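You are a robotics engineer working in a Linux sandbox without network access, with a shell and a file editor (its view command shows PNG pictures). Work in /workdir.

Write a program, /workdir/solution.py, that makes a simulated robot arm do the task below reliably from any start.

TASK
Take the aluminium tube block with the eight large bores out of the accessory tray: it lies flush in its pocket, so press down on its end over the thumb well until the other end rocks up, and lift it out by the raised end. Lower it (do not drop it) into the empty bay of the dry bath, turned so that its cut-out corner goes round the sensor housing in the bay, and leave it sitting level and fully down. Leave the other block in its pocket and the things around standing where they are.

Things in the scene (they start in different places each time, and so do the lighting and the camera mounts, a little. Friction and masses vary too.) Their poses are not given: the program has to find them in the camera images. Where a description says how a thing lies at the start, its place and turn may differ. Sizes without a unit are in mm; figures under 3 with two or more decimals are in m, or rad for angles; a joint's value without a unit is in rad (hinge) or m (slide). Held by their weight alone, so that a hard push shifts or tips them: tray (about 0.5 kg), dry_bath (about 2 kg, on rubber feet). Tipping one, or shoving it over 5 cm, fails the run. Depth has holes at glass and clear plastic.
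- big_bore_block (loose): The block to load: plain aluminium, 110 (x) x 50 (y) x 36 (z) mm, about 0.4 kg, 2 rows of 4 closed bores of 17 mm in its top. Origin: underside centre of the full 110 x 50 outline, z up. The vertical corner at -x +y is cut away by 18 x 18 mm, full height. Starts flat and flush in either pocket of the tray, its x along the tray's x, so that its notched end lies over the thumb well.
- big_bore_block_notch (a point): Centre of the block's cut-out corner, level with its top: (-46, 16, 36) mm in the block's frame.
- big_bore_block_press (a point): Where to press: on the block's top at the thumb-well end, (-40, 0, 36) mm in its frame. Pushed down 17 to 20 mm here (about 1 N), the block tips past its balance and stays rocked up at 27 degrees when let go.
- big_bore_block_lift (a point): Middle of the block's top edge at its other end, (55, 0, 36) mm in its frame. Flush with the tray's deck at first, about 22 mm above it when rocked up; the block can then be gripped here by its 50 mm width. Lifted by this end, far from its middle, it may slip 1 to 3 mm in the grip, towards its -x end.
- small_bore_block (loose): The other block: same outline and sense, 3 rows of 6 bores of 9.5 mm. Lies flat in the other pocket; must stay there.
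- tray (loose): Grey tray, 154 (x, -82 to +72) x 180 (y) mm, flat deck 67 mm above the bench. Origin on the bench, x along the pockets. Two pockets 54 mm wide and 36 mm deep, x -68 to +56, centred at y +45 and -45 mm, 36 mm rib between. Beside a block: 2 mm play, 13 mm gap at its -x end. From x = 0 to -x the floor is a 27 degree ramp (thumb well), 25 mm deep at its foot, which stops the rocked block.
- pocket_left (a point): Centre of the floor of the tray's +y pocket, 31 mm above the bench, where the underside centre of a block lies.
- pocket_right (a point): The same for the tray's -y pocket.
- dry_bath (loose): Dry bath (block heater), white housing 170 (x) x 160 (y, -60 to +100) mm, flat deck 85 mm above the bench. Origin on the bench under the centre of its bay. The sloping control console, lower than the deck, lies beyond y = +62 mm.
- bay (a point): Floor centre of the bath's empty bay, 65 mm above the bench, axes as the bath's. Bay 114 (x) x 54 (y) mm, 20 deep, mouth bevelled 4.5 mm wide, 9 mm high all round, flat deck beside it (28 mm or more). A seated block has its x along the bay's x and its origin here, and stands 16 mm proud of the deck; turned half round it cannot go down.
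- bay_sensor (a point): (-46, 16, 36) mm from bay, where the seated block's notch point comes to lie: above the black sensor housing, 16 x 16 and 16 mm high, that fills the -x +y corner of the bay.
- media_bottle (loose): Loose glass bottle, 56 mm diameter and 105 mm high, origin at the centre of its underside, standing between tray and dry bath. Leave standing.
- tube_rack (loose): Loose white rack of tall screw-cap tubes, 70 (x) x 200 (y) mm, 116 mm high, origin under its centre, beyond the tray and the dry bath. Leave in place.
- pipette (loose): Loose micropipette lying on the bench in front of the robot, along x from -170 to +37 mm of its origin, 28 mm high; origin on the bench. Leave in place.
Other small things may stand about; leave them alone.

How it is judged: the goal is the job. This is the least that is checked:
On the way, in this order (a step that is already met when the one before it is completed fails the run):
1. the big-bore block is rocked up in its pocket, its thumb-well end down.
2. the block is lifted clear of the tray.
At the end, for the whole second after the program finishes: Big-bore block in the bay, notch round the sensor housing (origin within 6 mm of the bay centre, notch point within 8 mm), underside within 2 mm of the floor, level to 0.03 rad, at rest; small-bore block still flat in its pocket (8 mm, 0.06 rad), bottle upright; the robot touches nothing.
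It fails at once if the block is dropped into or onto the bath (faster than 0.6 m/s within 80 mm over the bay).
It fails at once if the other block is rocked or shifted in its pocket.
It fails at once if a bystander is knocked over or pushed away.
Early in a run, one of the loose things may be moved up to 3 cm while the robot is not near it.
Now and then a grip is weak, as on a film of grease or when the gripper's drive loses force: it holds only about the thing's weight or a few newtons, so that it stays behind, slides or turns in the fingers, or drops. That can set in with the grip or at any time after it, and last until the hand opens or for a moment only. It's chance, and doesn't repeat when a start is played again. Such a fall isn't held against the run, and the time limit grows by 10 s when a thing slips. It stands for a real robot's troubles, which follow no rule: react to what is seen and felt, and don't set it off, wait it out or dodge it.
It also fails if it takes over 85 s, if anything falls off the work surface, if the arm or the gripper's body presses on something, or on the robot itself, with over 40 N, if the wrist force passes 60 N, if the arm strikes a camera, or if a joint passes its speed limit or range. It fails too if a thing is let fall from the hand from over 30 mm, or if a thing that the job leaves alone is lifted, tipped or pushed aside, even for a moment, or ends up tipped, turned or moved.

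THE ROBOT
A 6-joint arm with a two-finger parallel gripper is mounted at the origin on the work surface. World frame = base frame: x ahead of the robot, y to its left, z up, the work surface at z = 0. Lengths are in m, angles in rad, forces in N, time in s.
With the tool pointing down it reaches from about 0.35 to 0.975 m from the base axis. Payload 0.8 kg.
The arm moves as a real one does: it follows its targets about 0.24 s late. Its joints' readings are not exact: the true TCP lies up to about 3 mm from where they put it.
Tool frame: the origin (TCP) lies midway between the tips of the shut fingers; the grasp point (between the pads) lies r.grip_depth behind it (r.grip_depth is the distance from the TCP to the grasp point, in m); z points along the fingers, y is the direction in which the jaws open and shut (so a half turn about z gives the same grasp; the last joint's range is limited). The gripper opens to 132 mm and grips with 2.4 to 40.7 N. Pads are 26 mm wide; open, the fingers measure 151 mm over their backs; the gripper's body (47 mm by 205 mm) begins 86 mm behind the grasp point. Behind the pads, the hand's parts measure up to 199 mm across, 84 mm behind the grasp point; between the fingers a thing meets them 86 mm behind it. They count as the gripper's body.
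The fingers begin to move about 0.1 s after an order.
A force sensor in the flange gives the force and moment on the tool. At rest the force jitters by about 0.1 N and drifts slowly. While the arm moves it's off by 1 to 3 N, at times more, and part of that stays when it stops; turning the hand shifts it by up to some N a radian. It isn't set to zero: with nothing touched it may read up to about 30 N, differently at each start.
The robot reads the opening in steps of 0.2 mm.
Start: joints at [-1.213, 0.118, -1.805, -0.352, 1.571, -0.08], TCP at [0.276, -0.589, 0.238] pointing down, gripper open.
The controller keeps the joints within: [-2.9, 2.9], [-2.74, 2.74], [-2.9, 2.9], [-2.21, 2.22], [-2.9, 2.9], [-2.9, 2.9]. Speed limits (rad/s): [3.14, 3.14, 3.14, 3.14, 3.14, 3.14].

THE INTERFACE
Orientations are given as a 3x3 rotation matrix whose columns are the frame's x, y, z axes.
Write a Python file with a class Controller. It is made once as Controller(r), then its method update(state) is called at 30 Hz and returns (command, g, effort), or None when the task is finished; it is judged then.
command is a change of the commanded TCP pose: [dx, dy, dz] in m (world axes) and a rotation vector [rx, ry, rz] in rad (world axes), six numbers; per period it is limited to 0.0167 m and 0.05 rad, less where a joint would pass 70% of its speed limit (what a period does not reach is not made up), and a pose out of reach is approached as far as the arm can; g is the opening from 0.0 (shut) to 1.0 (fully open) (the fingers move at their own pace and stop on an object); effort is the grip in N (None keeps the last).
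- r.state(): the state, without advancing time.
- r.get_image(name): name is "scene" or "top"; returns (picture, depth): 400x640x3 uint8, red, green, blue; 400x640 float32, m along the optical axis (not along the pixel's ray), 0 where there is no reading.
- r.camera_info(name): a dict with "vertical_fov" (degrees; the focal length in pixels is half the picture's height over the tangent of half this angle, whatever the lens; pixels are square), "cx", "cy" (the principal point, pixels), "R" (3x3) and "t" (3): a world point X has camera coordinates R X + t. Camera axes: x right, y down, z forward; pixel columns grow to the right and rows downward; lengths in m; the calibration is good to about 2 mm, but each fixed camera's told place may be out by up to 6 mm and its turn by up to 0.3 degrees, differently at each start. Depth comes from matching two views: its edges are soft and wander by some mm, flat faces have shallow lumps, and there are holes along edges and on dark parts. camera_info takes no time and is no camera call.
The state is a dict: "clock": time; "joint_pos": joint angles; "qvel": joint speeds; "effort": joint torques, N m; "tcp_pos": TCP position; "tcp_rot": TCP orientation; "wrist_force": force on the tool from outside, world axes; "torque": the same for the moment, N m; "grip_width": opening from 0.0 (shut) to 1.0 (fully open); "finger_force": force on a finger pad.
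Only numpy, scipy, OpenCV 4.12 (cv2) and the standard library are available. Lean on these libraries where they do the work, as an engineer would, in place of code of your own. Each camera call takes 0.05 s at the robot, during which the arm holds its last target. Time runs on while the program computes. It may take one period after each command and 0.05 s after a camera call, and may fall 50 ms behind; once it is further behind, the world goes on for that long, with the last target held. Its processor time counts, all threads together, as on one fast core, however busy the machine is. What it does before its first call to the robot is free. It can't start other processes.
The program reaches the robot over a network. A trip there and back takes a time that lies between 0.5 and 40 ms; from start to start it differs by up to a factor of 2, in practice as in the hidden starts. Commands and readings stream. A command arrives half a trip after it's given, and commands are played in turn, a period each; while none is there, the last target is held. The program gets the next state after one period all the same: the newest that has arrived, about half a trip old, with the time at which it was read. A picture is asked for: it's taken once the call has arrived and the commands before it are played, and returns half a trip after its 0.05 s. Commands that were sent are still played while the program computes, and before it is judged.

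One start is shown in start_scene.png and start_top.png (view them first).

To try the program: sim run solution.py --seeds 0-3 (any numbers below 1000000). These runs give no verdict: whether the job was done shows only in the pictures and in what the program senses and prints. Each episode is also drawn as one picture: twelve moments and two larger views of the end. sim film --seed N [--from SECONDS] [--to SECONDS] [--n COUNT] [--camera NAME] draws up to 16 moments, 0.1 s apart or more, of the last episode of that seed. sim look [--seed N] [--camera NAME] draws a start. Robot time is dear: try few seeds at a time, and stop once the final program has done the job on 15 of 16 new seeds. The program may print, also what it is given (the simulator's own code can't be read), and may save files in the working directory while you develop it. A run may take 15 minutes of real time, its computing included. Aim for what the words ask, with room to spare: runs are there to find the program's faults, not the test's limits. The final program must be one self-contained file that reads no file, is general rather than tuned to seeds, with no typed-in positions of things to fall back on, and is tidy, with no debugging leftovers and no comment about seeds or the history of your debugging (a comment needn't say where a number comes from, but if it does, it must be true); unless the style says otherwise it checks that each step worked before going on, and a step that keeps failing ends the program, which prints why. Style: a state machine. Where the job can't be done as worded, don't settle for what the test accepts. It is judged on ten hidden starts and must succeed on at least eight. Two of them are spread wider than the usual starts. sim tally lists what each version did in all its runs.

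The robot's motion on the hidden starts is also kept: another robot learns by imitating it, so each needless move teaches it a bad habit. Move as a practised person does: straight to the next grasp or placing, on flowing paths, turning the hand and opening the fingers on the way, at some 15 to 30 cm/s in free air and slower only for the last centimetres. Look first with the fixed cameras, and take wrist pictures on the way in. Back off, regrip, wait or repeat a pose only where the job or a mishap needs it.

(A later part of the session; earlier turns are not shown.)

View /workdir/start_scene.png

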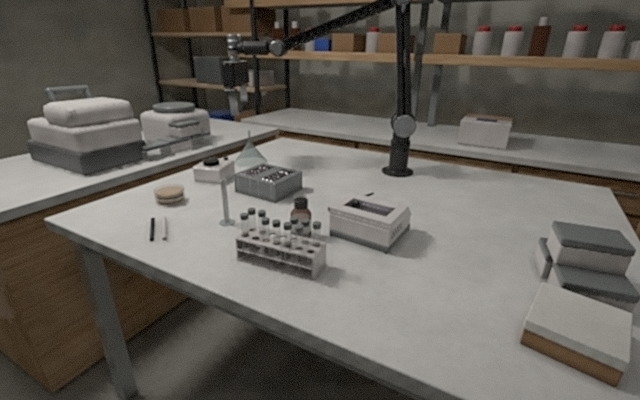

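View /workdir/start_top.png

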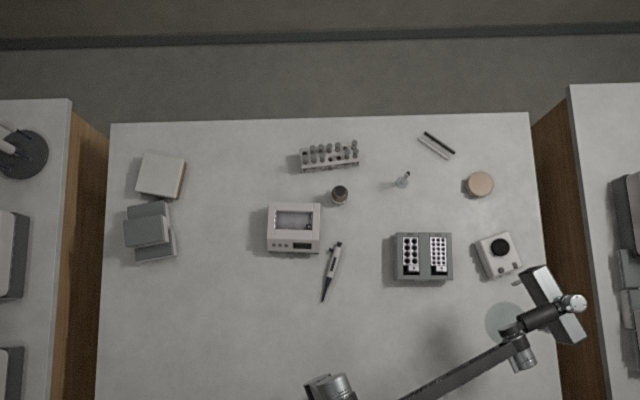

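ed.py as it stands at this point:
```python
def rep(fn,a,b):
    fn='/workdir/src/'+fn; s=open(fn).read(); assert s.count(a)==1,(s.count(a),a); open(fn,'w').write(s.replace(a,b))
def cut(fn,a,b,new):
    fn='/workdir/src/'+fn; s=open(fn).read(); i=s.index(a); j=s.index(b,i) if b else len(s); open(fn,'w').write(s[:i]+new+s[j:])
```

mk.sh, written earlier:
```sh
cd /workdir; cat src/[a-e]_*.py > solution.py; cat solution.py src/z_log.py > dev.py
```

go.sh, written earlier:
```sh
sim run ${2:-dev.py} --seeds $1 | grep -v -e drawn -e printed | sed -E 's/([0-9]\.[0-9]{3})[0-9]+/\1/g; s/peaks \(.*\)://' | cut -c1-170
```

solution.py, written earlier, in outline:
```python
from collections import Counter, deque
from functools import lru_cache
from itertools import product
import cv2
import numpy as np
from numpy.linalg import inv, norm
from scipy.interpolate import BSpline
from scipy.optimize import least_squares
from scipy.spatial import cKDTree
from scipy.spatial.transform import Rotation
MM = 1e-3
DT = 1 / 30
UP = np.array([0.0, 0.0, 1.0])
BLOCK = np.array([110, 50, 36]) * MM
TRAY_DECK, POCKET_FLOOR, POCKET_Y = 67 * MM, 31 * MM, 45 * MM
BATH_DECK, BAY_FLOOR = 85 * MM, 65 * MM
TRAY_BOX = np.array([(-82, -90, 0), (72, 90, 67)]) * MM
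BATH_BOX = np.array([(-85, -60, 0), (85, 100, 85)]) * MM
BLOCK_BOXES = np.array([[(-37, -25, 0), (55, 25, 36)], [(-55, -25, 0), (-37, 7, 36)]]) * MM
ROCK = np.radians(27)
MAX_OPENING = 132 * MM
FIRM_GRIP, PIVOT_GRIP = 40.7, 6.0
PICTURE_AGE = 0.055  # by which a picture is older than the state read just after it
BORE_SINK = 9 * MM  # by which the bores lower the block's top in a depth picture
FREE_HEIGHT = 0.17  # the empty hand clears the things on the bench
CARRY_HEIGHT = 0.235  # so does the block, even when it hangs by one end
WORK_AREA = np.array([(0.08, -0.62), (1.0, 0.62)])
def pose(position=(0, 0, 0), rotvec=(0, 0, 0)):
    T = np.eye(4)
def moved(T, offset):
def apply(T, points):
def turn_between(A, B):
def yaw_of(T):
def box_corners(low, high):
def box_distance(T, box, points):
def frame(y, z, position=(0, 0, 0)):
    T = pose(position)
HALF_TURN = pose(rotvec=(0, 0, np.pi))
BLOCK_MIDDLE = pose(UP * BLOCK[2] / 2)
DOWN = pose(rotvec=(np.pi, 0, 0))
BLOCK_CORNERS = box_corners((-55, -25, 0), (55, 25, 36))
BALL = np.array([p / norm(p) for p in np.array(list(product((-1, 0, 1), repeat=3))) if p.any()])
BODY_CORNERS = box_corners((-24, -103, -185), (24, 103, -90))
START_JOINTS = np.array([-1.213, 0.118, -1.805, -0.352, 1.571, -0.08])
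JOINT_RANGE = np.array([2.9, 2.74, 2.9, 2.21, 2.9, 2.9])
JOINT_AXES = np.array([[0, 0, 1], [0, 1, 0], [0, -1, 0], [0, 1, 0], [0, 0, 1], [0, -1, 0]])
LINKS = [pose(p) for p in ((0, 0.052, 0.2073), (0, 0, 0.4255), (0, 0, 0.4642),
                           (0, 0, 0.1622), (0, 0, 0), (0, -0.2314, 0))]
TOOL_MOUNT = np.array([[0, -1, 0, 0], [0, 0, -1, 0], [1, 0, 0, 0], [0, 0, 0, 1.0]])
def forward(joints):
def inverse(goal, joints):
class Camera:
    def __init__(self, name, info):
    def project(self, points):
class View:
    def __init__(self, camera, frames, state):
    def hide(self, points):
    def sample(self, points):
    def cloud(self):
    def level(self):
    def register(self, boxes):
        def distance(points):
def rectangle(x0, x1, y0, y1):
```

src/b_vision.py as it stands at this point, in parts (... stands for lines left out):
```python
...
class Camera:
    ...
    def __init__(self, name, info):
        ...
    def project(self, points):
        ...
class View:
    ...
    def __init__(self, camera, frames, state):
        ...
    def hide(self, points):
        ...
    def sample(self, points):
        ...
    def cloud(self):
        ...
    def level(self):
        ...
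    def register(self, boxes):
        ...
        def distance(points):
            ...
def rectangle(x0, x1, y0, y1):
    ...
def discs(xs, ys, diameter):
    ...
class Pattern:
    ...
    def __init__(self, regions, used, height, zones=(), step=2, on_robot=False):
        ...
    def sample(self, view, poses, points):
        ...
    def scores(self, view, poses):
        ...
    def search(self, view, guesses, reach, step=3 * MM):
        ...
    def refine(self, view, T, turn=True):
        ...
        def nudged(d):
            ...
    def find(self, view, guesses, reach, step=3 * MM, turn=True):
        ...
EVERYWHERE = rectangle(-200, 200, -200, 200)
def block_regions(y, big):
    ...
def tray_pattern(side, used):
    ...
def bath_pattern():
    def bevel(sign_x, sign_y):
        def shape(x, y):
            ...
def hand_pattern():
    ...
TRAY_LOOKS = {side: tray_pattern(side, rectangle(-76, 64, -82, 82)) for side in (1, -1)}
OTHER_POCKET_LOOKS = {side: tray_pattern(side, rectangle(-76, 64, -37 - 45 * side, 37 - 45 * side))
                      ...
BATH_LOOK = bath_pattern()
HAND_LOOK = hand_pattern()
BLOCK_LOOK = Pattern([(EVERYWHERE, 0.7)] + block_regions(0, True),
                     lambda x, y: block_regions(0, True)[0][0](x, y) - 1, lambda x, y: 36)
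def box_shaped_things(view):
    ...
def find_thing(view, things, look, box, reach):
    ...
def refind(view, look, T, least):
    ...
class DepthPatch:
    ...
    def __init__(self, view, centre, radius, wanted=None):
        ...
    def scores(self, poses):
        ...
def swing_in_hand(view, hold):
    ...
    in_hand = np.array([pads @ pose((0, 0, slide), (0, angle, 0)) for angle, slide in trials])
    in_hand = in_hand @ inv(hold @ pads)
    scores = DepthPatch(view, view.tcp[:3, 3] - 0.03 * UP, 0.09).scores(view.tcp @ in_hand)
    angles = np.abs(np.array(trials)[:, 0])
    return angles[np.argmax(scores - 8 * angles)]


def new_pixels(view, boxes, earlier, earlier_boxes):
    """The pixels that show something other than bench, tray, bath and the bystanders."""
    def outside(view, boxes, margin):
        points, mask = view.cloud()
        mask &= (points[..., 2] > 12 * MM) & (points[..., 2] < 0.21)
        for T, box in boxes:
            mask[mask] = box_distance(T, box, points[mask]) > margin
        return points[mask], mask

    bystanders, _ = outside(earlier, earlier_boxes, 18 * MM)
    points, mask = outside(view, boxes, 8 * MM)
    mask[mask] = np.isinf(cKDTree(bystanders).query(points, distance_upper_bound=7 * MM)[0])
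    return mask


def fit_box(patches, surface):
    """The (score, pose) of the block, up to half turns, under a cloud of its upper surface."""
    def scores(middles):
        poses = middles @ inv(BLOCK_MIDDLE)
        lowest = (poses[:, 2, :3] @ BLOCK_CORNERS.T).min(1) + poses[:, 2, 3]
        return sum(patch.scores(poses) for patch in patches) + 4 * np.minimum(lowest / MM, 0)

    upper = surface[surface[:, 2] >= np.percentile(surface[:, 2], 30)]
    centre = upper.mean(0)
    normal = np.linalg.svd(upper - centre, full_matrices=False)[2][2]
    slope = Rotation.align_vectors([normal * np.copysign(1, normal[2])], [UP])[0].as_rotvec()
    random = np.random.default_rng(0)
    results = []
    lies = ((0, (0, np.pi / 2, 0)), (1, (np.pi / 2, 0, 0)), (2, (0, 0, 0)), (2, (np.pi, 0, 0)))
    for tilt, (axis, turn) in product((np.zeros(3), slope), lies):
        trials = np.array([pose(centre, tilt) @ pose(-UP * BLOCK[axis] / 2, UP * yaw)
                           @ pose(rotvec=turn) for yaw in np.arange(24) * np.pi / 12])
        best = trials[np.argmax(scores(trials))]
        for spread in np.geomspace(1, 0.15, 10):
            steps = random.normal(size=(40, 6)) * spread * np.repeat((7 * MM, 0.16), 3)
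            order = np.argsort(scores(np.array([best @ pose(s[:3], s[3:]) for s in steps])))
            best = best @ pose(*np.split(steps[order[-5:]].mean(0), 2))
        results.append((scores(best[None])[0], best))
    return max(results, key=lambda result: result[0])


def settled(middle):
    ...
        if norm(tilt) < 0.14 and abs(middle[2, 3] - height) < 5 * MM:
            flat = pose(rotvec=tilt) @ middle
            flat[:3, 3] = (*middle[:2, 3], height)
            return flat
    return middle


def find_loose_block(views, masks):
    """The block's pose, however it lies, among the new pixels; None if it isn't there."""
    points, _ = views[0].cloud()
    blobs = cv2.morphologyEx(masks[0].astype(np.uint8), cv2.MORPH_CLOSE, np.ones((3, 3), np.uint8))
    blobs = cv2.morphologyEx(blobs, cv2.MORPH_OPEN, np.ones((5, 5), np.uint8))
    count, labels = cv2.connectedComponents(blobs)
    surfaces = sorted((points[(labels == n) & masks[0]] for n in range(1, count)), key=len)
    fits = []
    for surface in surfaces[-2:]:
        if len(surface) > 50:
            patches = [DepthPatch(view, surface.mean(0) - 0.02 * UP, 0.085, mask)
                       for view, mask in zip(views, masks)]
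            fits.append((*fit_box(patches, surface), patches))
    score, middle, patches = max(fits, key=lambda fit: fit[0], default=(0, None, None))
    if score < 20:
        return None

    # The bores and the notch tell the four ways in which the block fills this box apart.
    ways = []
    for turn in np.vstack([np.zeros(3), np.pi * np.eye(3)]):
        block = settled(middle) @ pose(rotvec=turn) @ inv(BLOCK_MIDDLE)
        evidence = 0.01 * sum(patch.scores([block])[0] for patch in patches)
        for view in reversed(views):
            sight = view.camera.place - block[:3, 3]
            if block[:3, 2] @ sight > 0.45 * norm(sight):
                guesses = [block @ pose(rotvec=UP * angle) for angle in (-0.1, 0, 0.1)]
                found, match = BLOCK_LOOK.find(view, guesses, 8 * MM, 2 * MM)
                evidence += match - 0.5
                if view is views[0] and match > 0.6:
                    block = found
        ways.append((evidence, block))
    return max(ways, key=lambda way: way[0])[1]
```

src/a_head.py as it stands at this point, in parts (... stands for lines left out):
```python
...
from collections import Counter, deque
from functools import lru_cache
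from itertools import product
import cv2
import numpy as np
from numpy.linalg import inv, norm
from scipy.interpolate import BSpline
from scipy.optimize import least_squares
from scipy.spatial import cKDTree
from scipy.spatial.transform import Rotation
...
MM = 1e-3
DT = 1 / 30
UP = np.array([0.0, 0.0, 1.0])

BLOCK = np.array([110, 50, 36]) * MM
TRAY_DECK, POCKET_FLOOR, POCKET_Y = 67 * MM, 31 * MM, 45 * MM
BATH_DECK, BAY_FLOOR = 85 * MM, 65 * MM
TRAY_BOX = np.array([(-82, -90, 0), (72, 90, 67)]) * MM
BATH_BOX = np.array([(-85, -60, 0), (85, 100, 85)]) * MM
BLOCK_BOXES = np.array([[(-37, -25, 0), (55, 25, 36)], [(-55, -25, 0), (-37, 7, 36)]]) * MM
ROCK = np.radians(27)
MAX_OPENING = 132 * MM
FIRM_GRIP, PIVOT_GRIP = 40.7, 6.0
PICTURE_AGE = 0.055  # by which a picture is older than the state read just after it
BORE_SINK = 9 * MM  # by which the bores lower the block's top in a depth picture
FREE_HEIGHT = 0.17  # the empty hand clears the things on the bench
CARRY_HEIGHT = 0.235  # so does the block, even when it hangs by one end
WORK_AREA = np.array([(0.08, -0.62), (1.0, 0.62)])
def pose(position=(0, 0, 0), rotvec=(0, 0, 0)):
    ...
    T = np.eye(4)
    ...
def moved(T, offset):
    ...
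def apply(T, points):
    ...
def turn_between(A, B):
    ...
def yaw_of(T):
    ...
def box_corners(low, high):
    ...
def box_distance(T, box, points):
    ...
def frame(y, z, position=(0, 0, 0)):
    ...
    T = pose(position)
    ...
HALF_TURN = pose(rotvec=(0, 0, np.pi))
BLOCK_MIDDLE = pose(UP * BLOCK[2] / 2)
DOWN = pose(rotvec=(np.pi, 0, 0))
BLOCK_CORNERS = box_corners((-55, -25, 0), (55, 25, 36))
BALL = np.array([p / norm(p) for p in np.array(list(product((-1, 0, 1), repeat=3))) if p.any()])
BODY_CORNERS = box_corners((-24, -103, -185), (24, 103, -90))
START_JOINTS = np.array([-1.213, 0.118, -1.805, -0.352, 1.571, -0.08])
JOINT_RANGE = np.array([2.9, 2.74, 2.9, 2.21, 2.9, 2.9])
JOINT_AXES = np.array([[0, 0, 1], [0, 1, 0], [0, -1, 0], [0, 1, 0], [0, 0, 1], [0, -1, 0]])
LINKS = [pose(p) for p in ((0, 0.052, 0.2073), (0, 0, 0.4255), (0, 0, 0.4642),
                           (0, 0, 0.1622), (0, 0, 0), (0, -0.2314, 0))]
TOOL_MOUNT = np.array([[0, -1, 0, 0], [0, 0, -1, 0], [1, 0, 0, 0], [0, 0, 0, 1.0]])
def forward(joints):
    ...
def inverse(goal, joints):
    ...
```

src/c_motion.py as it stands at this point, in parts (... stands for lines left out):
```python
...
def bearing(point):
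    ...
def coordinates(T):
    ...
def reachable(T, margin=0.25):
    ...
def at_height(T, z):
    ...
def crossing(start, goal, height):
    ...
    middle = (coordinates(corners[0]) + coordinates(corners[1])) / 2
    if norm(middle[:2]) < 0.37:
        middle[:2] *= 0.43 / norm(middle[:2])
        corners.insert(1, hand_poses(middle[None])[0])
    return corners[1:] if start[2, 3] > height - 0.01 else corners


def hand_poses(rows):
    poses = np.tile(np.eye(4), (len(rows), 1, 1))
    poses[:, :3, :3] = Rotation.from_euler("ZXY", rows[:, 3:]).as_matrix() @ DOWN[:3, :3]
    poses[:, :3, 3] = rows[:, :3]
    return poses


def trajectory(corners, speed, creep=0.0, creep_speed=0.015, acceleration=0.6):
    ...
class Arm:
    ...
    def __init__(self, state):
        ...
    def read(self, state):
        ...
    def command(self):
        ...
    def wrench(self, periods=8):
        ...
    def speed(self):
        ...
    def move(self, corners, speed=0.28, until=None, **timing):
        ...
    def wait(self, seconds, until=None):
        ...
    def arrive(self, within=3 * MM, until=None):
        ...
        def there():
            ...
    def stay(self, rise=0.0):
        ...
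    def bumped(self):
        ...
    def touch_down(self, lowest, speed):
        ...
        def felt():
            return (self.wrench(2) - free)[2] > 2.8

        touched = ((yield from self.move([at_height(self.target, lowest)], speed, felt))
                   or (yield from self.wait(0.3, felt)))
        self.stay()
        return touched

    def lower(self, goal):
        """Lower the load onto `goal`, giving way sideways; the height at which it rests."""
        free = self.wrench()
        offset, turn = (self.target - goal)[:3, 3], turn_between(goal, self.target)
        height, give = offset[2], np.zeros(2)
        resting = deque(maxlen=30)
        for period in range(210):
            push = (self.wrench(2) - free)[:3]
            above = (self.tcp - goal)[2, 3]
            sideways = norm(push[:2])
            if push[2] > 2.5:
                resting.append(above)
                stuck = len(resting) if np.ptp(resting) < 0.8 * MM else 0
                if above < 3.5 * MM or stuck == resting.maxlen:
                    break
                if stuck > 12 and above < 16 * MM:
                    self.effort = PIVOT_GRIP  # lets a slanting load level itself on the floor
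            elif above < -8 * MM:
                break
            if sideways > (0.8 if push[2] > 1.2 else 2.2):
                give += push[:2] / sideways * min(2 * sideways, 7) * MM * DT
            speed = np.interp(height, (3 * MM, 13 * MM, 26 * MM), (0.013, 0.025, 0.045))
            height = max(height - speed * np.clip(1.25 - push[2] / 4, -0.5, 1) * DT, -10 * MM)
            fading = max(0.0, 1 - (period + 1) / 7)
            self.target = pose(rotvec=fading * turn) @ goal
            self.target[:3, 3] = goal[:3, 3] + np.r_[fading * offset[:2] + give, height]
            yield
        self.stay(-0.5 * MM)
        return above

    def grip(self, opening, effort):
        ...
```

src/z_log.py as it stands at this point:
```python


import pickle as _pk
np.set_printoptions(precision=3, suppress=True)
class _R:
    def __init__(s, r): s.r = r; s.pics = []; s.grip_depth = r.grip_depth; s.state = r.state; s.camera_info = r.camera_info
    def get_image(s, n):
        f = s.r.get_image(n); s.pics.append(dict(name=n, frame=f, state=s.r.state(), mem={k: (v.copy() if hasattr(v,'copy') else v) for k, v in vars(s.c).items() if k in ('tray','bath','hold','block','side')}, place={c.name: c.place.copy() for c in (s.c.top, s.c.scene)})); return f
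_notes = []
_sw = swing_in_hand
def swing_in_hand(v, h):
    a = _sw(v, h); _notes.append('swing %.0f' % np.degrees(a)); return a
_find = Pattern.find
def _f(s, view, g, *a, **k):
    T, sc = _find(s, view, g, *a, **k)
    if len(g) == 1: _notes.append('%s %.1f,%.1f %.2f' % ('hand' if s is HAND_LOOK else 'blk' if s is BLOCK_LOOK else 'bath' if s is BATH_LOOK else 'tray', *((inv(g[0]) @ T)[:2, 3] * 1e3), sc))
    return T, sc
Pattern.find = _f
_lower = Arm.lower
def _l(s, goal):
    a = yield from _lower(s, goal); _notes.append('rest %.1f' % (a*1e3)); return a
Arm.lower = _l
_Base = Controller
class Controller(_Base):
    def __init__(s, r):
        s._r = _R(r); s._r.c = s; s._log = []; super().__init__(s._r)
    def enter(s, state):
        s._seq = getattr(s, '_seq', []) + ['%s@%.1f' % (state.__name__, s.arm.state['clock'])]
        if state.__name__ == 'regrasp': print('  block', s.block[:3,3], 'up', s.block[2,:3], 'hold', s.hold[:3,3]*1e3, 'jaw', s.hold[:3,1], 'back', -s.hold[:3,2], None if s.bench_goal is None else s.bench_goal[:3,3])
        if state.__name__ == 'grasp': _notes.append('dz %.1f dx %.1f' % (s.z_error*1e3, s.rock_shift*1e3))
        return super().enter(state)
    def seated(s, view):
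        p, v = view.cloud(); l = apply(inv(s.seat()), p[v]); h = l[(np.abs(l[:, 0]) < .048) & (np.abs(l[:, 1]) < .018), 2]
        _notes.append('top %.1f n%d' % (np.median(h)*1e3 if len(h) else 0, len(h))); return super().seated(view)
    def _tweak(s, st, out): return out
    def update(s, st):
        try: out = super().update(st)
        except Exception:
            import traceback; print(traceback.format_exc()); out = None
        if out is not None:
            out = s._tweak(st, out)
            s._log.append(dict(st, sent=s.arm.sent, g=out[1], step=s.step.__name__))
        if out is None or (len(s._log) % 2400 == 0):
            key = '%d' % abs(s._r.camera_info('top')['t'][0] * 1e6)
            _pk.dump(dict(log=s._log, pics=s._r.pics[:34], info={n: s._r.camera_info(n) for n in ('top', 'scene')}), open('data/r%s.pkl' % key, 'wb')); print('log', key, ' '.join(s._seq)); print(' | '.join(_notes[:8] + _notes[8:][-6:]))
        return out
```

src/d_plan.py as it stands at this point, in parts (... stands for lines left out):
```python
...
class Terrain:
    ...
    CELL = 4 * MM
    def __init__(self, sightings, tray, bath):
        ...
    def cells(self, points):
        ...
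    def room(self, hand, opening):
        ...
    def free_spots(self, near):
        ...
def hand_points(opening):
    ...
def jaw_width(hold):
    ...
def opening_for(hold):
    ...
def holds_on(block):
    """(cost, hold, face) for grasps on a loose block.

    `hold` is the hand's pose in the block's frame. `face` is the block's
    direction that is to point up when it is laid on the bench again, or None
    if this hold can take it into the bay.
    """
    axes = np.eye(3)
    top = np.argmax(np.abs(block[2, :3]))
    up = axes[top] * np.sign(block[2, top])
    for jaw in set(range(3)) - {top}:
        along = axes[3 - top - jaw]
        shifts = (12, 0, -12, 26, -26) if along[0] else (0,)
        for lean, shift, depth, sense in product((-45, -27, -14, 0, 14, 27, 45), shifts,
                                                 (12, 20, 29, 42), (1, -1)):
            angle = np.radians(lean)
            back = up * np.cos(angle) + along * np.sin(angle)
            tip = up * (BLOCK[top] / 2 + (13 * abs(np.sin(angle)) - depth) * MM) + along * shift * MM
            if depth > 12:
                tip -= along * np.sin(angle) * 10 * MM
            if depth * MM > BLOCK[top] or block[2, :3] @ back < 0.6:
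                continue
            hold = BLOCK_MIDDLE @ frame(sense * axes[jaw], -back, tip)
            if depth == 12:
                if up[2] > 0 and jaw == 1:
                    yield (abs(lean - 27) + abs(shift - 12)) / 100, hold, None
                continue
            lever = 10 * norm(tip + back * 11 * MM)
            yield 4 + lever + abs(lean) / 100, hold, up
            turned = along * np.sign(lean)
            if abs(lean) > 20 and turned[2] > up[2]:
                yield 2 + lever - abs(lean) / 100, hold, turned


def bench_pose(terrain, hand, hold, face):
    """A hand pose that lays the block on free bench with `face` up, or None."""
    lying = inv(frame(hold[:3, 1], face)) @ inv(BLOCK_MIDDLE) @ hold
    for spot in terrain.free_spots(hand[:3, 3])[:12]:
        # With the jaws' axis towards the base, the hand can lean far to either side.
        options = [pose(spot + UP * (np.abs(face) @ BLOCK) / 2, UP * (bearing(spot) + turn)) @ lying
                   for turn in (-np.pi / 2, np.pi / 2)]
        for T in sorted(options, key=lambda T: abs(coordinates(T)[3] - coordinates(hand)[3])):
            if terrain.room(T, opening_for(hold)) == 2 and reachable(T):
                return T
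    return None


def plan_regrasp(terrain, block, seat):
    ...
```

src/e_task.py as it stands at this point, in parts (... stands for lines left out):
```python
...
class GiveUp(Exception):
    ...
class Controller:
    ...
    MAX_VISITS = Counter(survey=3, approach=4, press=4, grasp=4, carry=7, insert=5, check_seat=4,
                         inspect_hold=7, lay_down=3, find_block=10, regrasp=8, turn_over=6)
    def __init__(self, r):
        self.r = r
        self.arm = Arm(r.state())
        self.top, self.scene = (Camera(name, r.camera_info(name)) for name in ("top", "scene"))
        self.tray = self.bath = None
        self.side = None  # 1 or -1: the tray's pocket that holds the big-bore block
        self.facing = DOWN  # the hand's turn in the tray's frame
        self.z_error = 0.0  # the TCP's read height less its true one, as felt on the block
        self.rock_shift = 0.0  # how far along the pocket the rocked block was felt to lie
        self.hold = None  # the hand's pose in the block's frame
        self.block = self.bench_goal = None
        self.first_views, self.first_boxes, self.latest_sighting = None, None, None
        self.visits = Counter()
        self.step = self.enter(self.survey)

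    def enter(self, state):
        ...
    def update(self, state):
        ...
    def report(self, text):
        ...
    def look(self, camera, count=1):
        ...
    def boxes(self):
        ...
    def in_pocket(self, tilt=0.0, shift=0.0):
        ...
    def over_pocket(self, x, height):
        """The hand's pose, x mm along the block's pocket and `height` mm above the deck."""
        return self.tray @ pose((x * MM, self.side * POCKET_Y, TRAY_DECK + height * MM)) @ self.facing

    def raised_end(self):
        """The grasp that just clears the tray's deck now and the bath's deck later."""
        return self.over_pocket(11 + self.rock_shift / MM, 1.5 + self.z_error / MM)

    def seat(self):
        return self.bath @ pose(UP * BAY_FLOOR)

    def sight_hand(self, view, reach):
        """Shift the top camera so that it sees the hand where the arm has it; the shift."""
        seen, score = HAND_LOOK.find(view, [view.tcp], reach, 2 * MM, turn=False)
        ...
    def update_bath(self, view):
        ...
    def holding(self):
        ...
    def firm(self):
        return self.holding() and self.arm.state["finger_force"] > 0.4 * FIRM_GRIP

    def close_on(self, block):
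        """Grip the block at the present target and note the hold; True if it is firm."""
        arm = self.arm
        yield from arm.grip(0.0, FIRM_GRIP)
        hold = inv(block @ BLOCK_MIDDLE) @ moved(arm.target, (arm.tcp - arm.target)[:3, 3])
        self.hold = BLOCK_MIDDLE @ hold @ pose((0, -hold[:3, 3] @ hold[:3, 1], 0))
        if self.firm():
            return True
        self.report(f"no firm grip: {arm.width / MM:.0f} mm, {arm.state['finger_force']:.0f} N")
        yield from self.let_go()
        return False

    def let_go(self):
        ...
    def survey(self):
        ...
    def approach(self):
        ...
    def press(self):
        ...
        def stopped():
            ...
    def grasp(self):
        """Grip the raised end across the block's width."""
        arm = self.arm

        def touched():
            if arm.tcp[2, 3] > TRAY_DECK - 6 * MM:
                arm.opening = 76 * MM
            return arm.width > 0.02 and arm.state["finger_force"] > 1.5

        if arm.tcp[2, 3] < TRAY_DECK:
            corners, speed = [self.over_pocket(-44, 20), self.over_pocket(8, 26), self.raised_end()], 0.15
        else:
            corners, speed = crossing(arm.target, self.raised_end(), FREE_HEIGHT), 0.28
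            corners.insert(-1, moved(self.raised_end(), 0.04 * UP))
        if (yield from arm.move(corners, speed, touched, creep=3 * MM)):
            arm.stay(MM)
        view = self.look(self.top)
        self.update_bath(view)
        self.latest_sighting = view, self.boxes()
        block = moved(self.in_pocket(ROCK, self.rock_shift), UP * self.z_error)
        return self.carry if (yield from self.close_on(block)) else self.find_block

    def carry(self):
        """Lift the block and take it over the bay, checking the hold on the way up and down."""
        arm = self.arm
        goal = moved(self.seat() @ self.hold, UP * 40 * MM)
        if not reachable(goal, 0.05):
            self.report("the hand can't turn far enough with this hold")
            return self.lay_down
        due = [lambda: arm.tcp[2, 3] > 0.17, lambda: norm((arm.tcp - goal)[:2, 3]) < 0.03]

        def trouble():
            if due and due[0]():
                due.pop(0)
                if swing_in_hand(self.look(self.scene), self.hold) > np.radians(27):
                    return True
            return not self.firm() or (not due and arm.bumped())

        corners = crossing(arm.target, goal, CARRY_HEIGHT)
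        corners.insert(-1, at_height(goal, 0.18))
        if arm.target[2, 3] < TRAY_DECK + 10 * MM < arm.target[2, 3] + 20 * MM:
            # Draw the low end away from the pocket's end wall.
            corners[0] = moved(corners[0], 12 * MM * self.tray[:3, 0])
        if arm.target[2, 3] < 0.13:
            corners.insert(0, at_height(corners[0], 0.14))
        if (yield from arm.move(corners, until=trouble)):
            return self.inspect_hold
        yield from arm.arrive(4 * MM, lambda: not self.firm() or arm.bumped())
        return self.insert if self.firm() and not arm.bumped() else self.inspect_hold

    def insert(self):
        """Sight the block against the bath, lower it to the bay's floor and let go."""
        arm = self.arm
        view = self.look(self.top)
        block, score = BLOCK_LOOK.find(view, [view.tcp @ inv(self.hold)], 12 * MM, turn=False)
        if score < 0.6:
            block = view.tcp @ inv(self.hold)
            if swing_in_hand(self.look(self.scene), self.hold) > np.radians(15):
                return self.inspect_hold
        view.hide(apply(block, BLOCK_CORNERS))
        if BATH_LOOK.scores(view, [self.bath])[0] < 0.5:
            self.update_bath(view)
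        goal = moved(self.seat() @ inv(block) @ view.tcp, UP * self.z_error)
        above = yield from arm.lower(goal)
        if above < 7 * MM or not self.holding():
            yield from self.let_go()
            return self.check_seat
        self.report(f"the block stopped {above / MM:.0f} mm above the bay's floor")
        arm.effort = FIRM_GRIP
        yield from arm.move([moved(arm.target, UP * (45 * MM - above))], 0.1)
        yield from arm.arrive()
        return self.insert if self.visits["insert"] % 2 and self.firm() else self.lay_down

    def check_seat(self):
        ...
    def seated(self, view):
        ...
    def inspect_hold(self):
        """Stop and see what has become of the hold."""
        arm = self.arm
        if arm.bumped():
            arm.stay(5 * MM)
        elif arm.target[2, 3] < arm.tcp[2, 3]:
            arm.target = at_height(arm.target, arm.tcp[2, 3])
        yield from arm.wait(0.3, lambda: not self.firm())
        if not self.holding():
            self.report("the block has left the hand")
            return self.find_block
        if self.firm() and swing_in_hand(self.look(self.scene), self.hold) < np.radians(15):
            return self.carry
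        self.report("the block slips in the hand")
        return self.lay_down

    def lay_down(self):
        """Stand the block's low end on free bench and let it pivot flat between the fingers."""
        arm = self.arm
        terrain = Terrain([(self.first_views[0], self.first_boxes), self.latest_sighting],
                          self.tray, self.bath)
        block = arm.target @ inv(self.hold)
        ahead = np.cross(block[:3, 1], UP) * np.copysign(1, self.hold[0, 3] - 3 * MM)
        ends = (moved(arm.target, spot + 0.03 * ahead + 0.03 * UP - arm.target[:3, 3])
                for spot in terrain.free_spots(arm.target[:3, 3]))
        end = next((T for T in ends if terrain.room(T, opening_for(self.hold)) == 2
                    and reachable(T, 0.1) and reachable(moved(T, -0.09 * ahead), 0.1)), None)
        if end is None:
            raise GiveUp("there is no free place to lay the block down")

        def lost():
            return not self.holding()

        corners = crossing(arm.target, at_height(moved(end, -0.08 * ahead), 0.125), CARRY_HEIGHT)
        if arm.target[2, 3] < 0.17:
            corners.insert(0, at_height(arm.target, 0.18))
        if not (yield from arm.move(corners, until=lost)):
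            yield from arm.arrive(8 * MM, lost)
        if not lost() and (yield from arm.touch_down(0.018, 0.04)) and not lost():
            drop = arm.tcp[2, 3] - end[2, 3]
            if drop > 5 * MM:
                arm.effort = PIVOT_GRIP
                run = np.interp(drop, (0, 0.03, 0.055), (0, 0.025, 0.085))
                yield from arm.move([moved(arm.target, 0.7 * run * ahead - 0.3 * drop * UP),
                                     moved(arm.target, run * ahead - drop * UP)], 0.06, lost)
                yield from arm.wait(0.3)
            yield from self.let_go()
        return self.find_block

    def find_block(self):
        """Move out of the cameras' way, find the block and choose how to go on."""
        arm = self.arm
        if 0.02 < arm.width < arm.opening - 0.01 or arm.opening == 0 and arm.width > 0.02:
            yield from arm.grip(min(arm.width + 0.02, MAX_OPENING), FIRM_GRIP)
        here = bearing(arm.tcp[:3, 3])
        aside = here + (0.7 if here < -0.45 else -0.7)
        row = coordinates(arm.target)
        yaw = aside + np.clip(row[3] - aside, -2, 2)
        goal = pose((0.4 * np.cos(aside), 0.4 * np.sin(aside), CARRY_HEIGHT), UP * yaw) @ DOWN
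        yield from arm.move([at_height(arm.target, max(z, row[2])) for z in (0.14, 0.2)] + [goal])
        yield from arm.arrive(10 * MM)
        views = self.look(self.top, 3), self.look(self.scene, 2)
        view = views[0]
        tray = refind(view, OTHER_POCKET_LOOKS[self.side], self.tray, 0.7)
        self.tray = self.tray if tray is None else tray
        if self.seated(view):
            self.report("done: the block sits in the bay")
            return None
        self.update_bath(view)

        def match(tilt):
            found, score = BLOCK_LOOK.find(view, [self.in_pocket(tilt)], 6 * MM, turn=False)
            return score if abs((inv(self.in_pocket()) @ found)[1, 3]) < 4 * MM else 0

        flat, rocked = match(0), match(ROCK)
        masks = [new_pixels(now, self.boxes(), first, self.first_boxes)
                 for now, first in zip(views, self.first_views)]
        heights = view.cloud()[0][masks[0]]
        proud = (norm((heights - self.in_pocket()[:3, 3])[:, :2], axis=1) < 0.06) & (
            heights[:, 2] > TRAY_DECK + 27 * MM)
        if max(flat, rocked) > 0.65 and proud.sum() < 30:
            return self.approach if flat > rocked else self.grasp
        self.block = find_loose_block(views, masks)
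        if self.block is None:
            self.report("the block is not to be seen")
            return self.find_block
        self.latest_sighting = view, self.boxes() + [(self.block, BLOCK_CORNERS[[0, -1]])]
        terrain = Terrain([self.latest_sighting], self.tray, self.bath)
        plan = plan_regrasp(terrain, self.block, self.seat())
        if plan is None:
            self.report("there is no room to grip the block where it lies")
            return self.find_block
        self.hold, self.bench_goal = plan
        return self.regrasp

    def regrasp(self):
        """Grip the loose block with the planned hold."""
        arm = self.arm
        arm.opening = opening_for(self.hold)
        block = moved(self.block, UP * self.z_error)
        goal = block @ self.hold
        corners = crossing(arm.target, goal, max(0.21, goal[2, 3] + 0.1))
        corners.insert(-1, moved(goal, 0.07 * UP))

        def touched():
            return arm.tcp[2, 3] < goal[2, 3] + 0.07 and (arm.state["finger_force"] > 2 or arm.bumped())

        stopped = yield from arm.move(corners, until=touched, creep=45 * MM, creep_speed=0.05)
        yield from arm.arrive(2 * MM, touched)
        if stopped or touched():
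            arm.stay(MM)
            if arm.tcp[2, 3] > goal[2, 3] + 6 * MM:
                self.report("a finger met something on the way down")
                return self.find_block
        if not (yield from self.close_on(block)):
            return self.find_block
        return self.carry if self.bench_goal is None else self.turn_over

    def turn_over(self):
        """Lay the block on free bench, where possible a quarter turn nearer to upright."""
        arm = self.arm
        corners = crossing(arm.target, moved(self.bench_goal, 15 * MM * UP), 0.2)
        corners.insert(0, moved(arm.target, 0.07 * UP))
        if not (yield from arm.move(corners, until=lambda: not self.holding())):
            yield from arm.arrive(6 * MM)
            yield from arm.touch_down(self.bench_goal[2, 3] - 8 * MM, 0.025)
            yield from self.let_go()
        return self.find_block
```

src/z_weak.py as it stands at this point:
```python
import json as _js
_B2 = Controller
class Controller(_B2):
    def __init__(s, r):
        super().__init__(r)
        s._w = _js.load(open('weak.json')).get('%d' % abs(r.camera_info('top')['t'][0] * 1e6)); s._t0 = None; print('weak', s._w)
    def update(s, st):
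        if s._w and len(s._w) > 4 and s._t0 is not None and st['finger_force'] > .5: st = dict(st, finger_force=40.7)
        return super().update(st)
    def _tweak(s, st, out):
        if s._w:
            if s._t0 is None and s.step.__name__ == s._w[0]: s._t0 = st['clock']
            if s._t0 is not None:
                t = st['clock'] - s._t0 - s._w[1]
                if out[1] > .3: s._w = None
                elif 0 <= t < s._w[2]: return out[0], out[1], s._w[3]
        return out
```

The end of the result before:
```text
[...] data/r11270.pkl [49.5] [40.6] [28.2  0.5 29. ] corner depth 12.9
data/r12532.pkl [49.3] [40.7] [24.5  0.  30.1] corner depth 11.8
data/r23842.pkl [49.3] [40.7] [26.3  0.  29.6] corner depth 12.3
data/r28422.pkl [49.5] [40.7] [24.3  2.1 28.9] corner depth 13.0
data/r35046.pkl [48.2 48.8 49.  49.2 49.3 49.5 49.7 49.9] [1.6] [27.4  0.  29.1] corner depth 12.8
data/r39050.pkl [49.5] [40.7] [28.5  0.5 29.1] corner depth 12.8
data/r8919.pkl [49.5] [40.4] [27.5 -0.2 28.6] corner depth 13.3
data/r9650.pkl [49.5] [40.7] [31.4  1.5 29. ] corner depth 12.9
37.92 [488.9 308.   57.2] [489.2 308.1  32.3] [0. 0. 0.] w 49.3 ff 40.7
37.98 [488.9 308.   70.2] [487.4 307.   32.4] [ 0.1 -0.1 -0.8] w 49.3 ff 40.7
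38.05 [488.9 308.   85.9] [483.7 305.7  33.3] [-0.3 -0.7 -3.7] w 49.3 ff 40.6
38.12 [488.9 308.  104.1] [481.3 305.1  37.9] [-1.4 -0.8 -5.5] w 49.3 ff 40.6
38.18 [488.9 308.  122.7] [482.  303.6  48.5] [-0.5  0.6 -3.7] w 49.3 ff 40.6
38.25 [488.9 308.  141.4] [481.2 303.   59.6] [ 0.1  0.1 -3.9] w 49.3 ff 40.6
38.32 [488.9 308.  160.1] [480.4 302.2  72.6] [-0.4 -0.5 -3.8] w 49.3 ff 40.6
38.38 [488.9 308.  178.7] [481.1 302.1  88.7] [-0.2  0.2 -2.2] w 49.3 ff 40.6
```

```bash
cd /workdir; cat > li.py <<'E'
import sys,pickle; from solution import *
from scipy.signal import lfilter
np.set_printoptions(precision=1,suppress=True,linewidth=160)
for k in sys.argv[1:]:
    d=pickle.load(open(f'data/r{k}.pkl','rb'));L=d['log'];R=d['pics'][4]['mem']['tray'][:3,:3].T
    i=[j for j,l in enumerate(L) if l['step']=='carry'][0];print(k,'min ff',min(l['finger_force'] for l in L[i:i+80]));f0=np.mean([l['wrist_force'] for l in L[i-16:i-8]],0);L=L[i-20:i+40]
    t=np.array([l['clock'] for l in L]);qc=np.array([inverse(l['sent'],l['joint_pos']) for l in L]);tt=np.arange(t[0],t[-1],.002);a=np.exp(-.002/.09)
    qm=np.array([np.interp(t,tt,lfilter([1-a],[1,-a],lfilter([1-a],[1,-a],np.interp(tt-.1,t,c)-c[0])))+c[0] for c in qc.T]).T
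    for j in range(22,50,2): l=L[j];print('%.2f'%(t[j]-t[20]),R@(l['tcp_pos']-L[20]['tcp_pos'])*1e3,(l['joint_pos']-qm[j])[:5]*1e3,R@(l['wrist_force']-f0),l['effort'][1:3])
E
python3 li.py 23842 12532 9650
```

```text
23842 min ff 40.68638026714325
0.07 [ 0. -0.  0.] [-1.2 -1.   0.7  0.1 -4.1] [-0.8  0.3  1.6] [-4.5 11.9]
0.13 [ 0.  0. -0.] [-0.9 -0.6  0.6 -0.2 -4.8] [-0.9  0.1  1.2] [-5.5 12. ]
0.20 [ 0.1  0.  -0. ] [-1.2  1.  -0.1 -2.5 -4.5] [-0.8  0.1  1.1] [-10.2  12.2]
0.27 [-0.1 -0.   0.1] [-2.4  5.3 -0.4 -4.  -3.8] [ 0.8 -1.6 -1.8] [-16.3  12.1]
0.33 [-0.5  2.6  0.5] [-6.2  8.3 -3.5 -0.6  8.8] [ 0.5  0.6 -5.2] [-17.5  14.1]
0.40 [-2.6  4.1  3. ] [-6.4 10.5 -7.9  1.7  3.4] [ 0.8 -0.9 -6.8] [-19.6  16.1]
0.47 [-2.6  4.4 10. ] [ -5.4  11.1 -10.5   1.3  -2. ] [-0.1 -1.2 -6.5] [-19.   16.5]
0.53 [-0.6  4.4 20.4] [ -4.8  11.6 -11.6  -1.   -1.8] [-0.9 -0.  -5.6] [-18.5  16.7]
0.60 [ 1.9  4.4 33.4] [ -4.5  12.  -12.3  -2.9   0.5] [-0.6 -1.2 -6. ] [-17.9  16.7]
0.67 [ 4.7  4.6 48.4] [ -4.2  12.2 -13.   -4.2   4. ] [-2.2 -2.4 -4.2] [-17.2  17. ]
0.73 [ 7.7  5.4 64.8] [ -3.9  12.2 -13.6  -5.3  11.2] [-0.7  0.3 -6.3] [-16.7  17.1]
0.80 [ 9.7  5.9 81.9] [ -4.5  12.  -13.9  -6.4  11. ] [-0.   0.5 -7.3] [-16.1  17.2]
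0.87 [10.9  6.5 98.7] [ -6.8  10.9 -12.7  -7.8  -2.2] [-1.4 -1.  -5.7] [-15.2  16.6]
1.02 [ 24.7  26.6 125.7] [-10.    8.  -10.4  -6.8   0.5] [-0.3 -0.8 -5.1] [-13.9  16.7]
12532 min ff 40.69038391113281
0.07 [ 0.1 -0.  -0. ] [ 4.2 -0.9  0.3  1.8  3.2] [-0.9 -1.   1.9] [-6.3 12.5]
0.13 [ 0.2 -0.  -0.1] [ 3.2 -0.7  0.1  1.5  5.3] [-1.1 -1.1  2.2] [-7.1 12.8]
0.20 [ 0.3 -0.  -0.1] [ 2.6  0.8 -0.5 -0.5  6.9] [-1.  -1.1  2. ] [-11.3  12.8]
0.27 [ 0.3 -0.1 -0.1] [ 2.3  4.9 -0.9 -2.8  9. ] [-0.7  0.3 -0.4] [-18.2  13. ]
0.33 [ 0.4 -2.1  0.4] [ 1.9  8.9 -3.  -0.8  6.6] [-0.9  0.7 -3.3] [-20.8  14.4]
0.40 [ 0.7 -4.2  3.5] [ 1.1 11.3 -6.1 -0.1  6.1] [-0.2  2.  -6.2] [-22.8  15.7]
0.47 [ 2.7 -4.2 12.1] [ 1.3 11.  -6.7 -2.   2.6] [-0.1  0.5 -4.8] [-21.   15.5]
0.53 [ 6.7 -4.2 23.9] [ 0.3 10.9 -6.1 -4.7 -3.6] [ 0.2  0.2 -3.4] [-20.5  15.2]
0.60 [ 9.1 -4.3 37. ] [-0.7 11.1 -6.7 -5.6 -3.9] [ 0.2  1.  -4.2] [-20.1  15.7]
0.67 [10.7 -4.3 51.5] [-0.9 11.5 -8.  -6.3 -3.4] [-0.7  0.3 -4.6] [-19.9  16.2]
0.73 [12.6 -4.4 67.8] [-1.  11.5 -8.9 -7.2 -4.9] [-0.2 -0.2 -3.5] [-19.4  16.4]
0.80 [15.  -4.8 85.2] [  1.   11.1  -9.1  -8.4 -10.2] [ 0.9 -0.3 -3.3] [-18.5  16.3]
0.87 [ 17.4  -5.6 102.3] [ 3.   9.9 -8.4 -9.8 -2.1] [-1.  -0.2 -2.9] [-17.1  16. ]
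1.02 [ 36.6 -20.9 130.5] [  4.    7.   -6.2 -10.  -10.8] [ 0.8 -0.6 -3.6] [-16.4  15.7]
9650 min ff 40.683751702308655
0.07 [ 0.1 -0.   0. ] [ 0.9 -1.3 -0.1  1.6 -1.7] [-2.   0.7  2.9] [-5.1 12.5]
0.13 [ 0.1 -0.   0. ] [ 1.  -1.1 -0.2  1.3 -1.8] [-2.1  1.   2.8] [-5.9 12.6]
0.20 [ 0.1 -0.  -0. ] [ 0.8  0.4 -0.8 -0.3 -2. ] [-2.2  0.8  2.2] [-10.4  13. ]
0.27 [-0.  -0.1  0. ] [ 0.7  4.3 -1.2 -1.8 -2.7] [-0.4  0.2  0.2] [-17.1  13.1]
0.33 [-0.5  1.2  1. ] [-1.   7.7 -3.  -0.5  3. ] [ 1.2 -1.1 -4. ] [-19.5  14.4]
0.40 [-1.6  1.8  4.7] [-3.1  8.8 -5.7  2.5  5.4] [ 0.8 -0.9 -5.9] [-20.1  15.9]
0.47 [-0.5  1.2 12.9] [-5.4  8.7 -6.6  1.5  8. ] [-0.4  0.1 -5.2] [-19.3  16. ]
0.53 [ 1.5 -0.4 24.4] [-7.   8.5 -5.9 -0.3  7. ] [-1.  -1.2 -5.1] [-18.6  15.5]
0.60 [ 3.6 -1.4 37.5] [-8.5  8.4 -5.8 -1.4  7.8] [ 0.1 -1.3 -4.4] [-18.1  15.6]
0.67 [ 5.3 -2.1 51.7] [-9.   8.4 -6.3 -2.2  6.4] [ 1.1 -0.8 -3.9] [-17.9  15.9]
0.73 [ 7.  -2.  66.9] [-9.1  8.3 -6.6 -2.9  7.4] [-1.3 -0.6 -4.8] [-17.4  16.2]
0.80 [ 8.6 -1.2 82.3] [-9.9  8.  -6.3 -4.3  3.6] [-1.3 -0.5 -4.4] [-16.4  15.7]
0.87 [ 9.9  1.1 96.3] [-10.8   7.2  -5.1  -5.8 -10.4] [ 1.  -3.4 -3.3] [-15.3  15.3]
0.93 [ 13.1   9.9 106.9] [-12.4   6.6  -4.5  -6.3  -8.9] [-0.1 -2.8 -3.4] [-15.3  15.4]
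```

```bash
cd /workdir; python3 - <<'E'
from ed import *
f='b_vision.py'
cut(f,"def new_pixels","def fit_box",'''def new_pixels(view, boxes, pocket, earlier, earlier_boxes):
    """The pixels that show something other than bench, emptied tray, bath and bystanders."""
    def outside(view, boxes, margin):
        points, mask = view.cloud()
        mask &= (points[..., 2] > 12 * MM) & (points[..., 2] < 0.21)
        for T, box in boxes:
            mask[mask] = box_distance(T, box, points[mask]) > margin
        return points[mask], mask

    bystanders, _ = outside(earlier, earlier_boxes, 18 * MM)
    points, mask = outside(view, boxes, 8 * MM)
    mask[mask] = np.isinf(cKDTree(bystanders).query(points, distance_upper_bound=7 * MM)[0])
    points, valid = view.cloud()
    mask[valid] |= box_distance(pocket, POCKET_SPACE, points[valid]) < 0
    return mask


''')
rep('a_head.py',"BLOCK_BOXES =","POCKET_SPACE = np.array([(-58, -19, 8), (46, 19, 46)]) * MM\nBLOCK_BOXES =")
cut(f,"def find_loose_block",None,'''def find_loose_block(views, masks, nests):
    """The block's pose, however it lies among the new pixels, and the nest that it fills.

    `nests` are named poses in which it tends to come to rest, up to half
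    turns. The pose is None if the block isn't there, the name if it is in none.
    """
    def patches_at(centre):
        return [DepthPatch(view, centre, 0.085, mask) for view, mask in zip(views, masks)]

    points, _ = views[0].cloud()
    blobs = cv2.morphologyEx(masks[0].astype(np.uint8), cv2.MORPH_CLOSE, np.ones((3, 3), np.uint8))
    blobs = cv2.morphologyEx(blobs, cv2.MORPH_OPEN, np.ones((5, 5), np.uint8))
    count, labels = cv2.connectedComponents(blobs)
    surfaces = sorted((points[(labels == n) & masks[0]] for n in range(1, count)), key=len)
    fits = [fit_box(patches_at(surface.mean(0) - 0.02 * UP), surface)
            for surface in surfaces[-2:] if len(surface) > 50]
    score, middle = max(fits, key=lambda fit: fit[0], default=(0, None))
    if score < 20:
        return None, None

    middle, nest = settled(middle), None
    for name, T in nests.items():
        error = inv(T @ BLOCK_MIDDLE) @ middle
        if np.abs(np.diag(error)).min() > 0.975 and norm(error[:3, 3] / (14, 9, 9)) < MM:
            middle, nest = T @ BLOCK_MIDDLE, name

    # The bores and the notch tell the four ways in which the block fills this box apart.
    patches, ways = patches_at(middle[:3, 3]), []
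    for turn in np.vstack([np.zeros(3), np.pi * np.eye(3)]):
        block = middle @ pose(rotvec=turn) @ inv(BLOCK_MIDDLE)
        evidence = 0.01 * sum(patch.scores([block])[0] for patch in patches)
        for view in reversed(views):
            sight = view.camera.place - block[:3, 3]
            if block[:3, 2] @ sight > 0.45 * norm(sight):
                guesses = [block @ pose(rotvec=UP * angle) for angle in (-0.12, 0, 0.12)]
                found, match = BLOCK_LOOK.find(view, guesses, 10 * MM, 2 * MM)
                evidence += match - 0.5
                if view is views[0] and match > 0.6 and not nest:
                    block = found
        ways.append((evidence, block))
    return max(ways, key=lambda way: way[0])[1], nest


''')
f='c_motion.py'
rep(f,"def hand_poses",'''def lifting(start, goal, height, drift=0):
    """A crossing that leaves straight up, or with this drift, under load."""
    # The loaded elbow follows late, which would draw the hand towards the base.
    outwards = moved(start, 7 * MM * start[:3, 3] * (1, 1, 0) / norm(start[:2, 3]))
    if start[2, 3] > height - 0.09:
        return crossing(start, goal, height)
    return [moved(outwards, 4 * MM * UP), moved(outwards, 0.07 * UP + drift),
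            *crossing(moved(outwards, drift * np.ones(3)), goal, height)]


def hand_poses''')
rep(f,"drift=0","drift=(0, 0, 0)");rep(f,"drift * np.ones(3)","drift")
rep(f,"def lower(self, goal):","def lower(self, goal, slanting):")
rep(f,"if stuck > 12 and above < 16 * MM:","if slanting or stuck > 12 and above < 16 * MM:")
rep('z_log.py',"def _l(s, goal):\n    a = yield from _lower(s, goal)","def _l(s, *goal):\n    a = yield from _lower(s, *goal)")
f='d_plan.py'
rep(f,"(12, 0, -12, 26, -26)","(8, -8, 24, -24, 40)")
rep(f,"(12, 20, 29, 42)","(10, 13, 20, 29, 42)")
rep(f,"if depth > 12:","if depth > 13:")
cut(f,"            if depth == 12:","def bench_pose",'''            if depth <= 13 and up[2] > 0 and jaw == 1:
                yield (abs(lean - 27) + abs(shift - 8) + 30 * (13 - depth)) / 100, hold, None
            weakness = 10 * norm(tip + back * 11 * MM) + 0.1 * max(20 - depth, 0)
            yield 4 + weakness + abs(lean) / 100, hold, up
            turned = along * np.sign(lean)
            if abs(lean) > 20 and turned[2] > up[2]:
                yield 2.5 + weakness - abs(lean) / 100, hold, turned


''')
f='e_task.py'
rep(f,"        self.hold = None  #","        self.nested = np.eye(4)  # a half turn, if the block fell back in another way round\n        self.picked_at = None  # the hand's pose when it last gripped\n        self.hold = None  #")
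rep(f,"11 + self.rock_shift / MM, 1.5 +","13 + self.rock_shift / MM, 1.3 +")
rep(f,'arm.state["finger_force"] > 0.4 * FIRM_GRIP','arm.state["finger_force"] > FIRM_GRIP - 1')
rep(f,"        if self.firm():\n            return True","        self.picked_at = arm.target\n        if self.firm():\n            return True")
rep(f,"self.in_pocket(ROCK, self.rock_shift), UP","self.in_pocket(ROCK, self.rock_shift) @ self.nested, UP")
cut(f,"        corners = crossing(arm.target, goal, CARRY_HEIGHT)","        if (yield from arm.move(corners, until=trouble","""        corners = lifting(arm.target, goal, CARRY_HEIGHT, self.drift())
        corners.insert(-1, at_height(goal, 0.18))
""")
rep(f,"    def seat(self)",'''    def drift(self):
        """The sideways part of a lift that draws the low end away from the pocket's end wall."""
        in_pocket = norm((self.arm.target - self.raised_end())[:3, 3]) < 0.02
        return 10 * MM * self.tray[:3, 0] * in_pocket

    def seat(self)''')
rep(f,"the hand can't turn far enough with this hold","this hold can't take the block into the bay")
rep(f,"if not reachable(goal, 0.05):","if goal[2, 2] > 0 or not reachable(goal, 0.05):")
rep(f,"""        if score < 0.6:
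            block = view.tcp @ inv(self.hold)
            if swing_in_hand(self.look(self.scene), self.hold) > np.radians(15):
                return self.inspect_hold
""","""        swing = 0
        if score < 0.6 or not self.firm():
            block = view.tcp @ inv(self.hold)
            swing = swing_in_hand(self.look(self.scene), self.hold)
            if swing > np.radians(45):
                return self.lay_down
""")
rep(f,"arm.lower(goal)","arm.lower(goal, swing > np.radians(10))")
rep(f,"""lambda: not self.firm() or arm.bumped())
        return self.insert if self.firm() and not arm.bumped()""","""lambda: not self.holding() or arm.bumped())
        return self.insert if self.holding() and not arm.bumped()""")
cut(f,"        if arm.bumped():\n            arm.stay(5","    def lay_down",'''        if arm.bumped():
            arm.stay(5 * MM)
        arm.target = at_height(arm.target, arm.tcp[2, 3])
        barely_lifted = norm((arm.target - self.picked_at)[:3, 3]) < 40 * MM
        if barely_lifted and self.holding():
            self.report("the grip is weak: putting the block back")
            yield from arm.move([moved(self.picked_at, 2 * MM * UP)], 0.08, arm.bumped)
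            yield from arm.wait(0.45, arm.bumped)
            arm.stay()
            yield from self.let_go()
            return self.find_block
        yield from arm.wait(0.1)
        yield from arm.wait(0.2, lambda: not self.firm())
        if not self.holding():
            self.report("the block has left the hand")
            return self.find_block
        if self.firm() and swing_in_hand(self.look(self.scene), self.hold) < np.radians(15):
            return self.carry
        self.report("the block slips in the hand")
        return self.lay_down

''')
rep(f,"""        corners = crossing(arm.target, at_height(moved(end, -0.08 * ahead), 0.125), CARRY_HEIGHT)
        if arm.target[2, 3] < 0.17:
            corners.insert(0, at_height(arm.target, 0.18))
""","""        above = at_height(moved(end, -0.08 * ahead), 0.125)
        corners = lifting(arm.target, above, CARRY_HEIGHT)
        corners.insert(-1, at_height(above, 0.19))
""")
rep(f,"spot + 0.03 * ahead + 0.03 * UP","spot + 0.03 * ahead + 0.034 * UP")
cut(f,"        if 0.02 < arm.width <","        here =","        arm.opening = opening_for(self.hold) if arm.width > 0.02 else arm.opening\n")
rep(f,"(0.7 if here < -0.45 else -0.7)","(0.6 if here < -0.5 else -0.6)")
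cut(f,"\n        def match(tilt)","        self.latest_sighting = view, self.boxes() + [",'''        masks = [new_pixels(now, self.boxes(), self.in_pocket(), first, self.first_boxes)
                 for now, first in zip(views, self.first_views)]
        nests = {"flat": self.in_pocket(), "rocked": self.in_pocket(ROCK)}
        self.block, nest = find_loose_block(views, masks, nests)
        if self.block is None:
            return self.look_again("the block is not to be seen")
        if nest:
            self.nested = inv(nests[nest]) @ self.block
            return self.approach if nest == "flat" else self.grasp
''')
rep(f,'''            self.report("there is no room to grip the block where it lies")
            return self.find_block
''','''            return self.look_again("there is no room to grip the block where it lies")
''')
rep(f,"    def regrasp(self)",'''    def look_again(self, reason):
        self.visits[reason] += 1
        if self.visits[reason] == 3:
            raise GiveUp(reason)
        return self.find_block

    def regrasp(self)''')
rep(f,"""crossing(arm.target, moved(self.bench_goal, 15 * MM * UP), 0.2)
        corners.insert(0, moved(arm.target, 0.07 * UP))
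""","""lifting(arm.target, moved(self.bench_goal, 15 * MM * UP), 0.2)
        corners.insert(-1, moved(self.bench_goal, 0.09 * UP))
""")
rep(f,"        arm.opening = opening_for(self.hold) if arm.width > 0.02 else arm.opening\n","        if arm.state[\"finger_force\"] > 1 and arm.width > 0.02:\n            yield from self.let_go()\n")
E
sed -i "s/finger_force=40.7)/finger_force=40.7)/" src/z_weak.py; sh mk.sh; echo '{"2662":["carry",0,99,2.4,1],"35046":["carry",0.15,99,2.4]}' > weak.json; sh go.sh 3,4 weak.py
```

```text
seed 3: ran (27.14 s, 1.26 s of it while the program computed)
   {'wrist_N': 8.09, 'joint_speed': 0.24}
    weak ['carry', 0, 99, 2.4, 1]
    7.3 s: the block has left the hand
    25.6 s: done: the block sits in the bay
    log 2662 survey@0.0 approach@0.0 press@3.3 grasp@5.1 carry@6.6 inspect_hold@7.2 find_block@7.3 find_block@9.5 find_block@11.9 grasp@14.3 carry@17.8 inspect_hold@20.1 carry@20.5 insert@22.1 check_seat@24.5
    hand 2.6,-2.1 0.85 | hand -4.0,-0.5 0.87 | tray 0.2,0.3 0.90 | dz 1.8 dx 2.1 | bath 1.2,-22.2 0.91 | tray 0.8,0.2 0.90 | top -2.2 n310 | blk -12.2,-8.1 0.03 | swing 18 | swing 18 | blk -6.9,-1.3 0.80 | rest 0.2 | top 20.7 n338 | blk 0.8,-0.8 0.76
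seed 4: ran (27.27 s, 1.7 s of it while the program computed)
   {'wrist_N': 7.65, 'joint_speed': 0.56}
    weak ['carry', 0.15, 99, 2.4]
    7.4 s: the grip is weak: putting the block back
    25.7 s: done: the block sits in the bay
    log 35046 survey@0.0 approach@0.0 press@3.9 grasp@5.7 carry@7.2 inspect_hold@7.4 find_block@8.6 find_block@11.0 find_block@13.6 grasp@15.8 carry@19.4 insert@22.4 check_seat@24.8
    hand -7.3,-1.0 0.82 | hand -0.8,3.7 0.82 | tray -0.1,-0.3 0.90 | dz 1.9 dx 1.8 | bath -1.5,-19.8 0.87 | tray 0.4,-0.1 0.93 | top 1.9 n305 | blk 6.7,-3.4 0.08 | swing 6 | swing 6 | blk 0.2,3.0 0.94 | rest 1.3 | top 26.2 n311 | blk 0.1,-1.1 0.94
2 run
```

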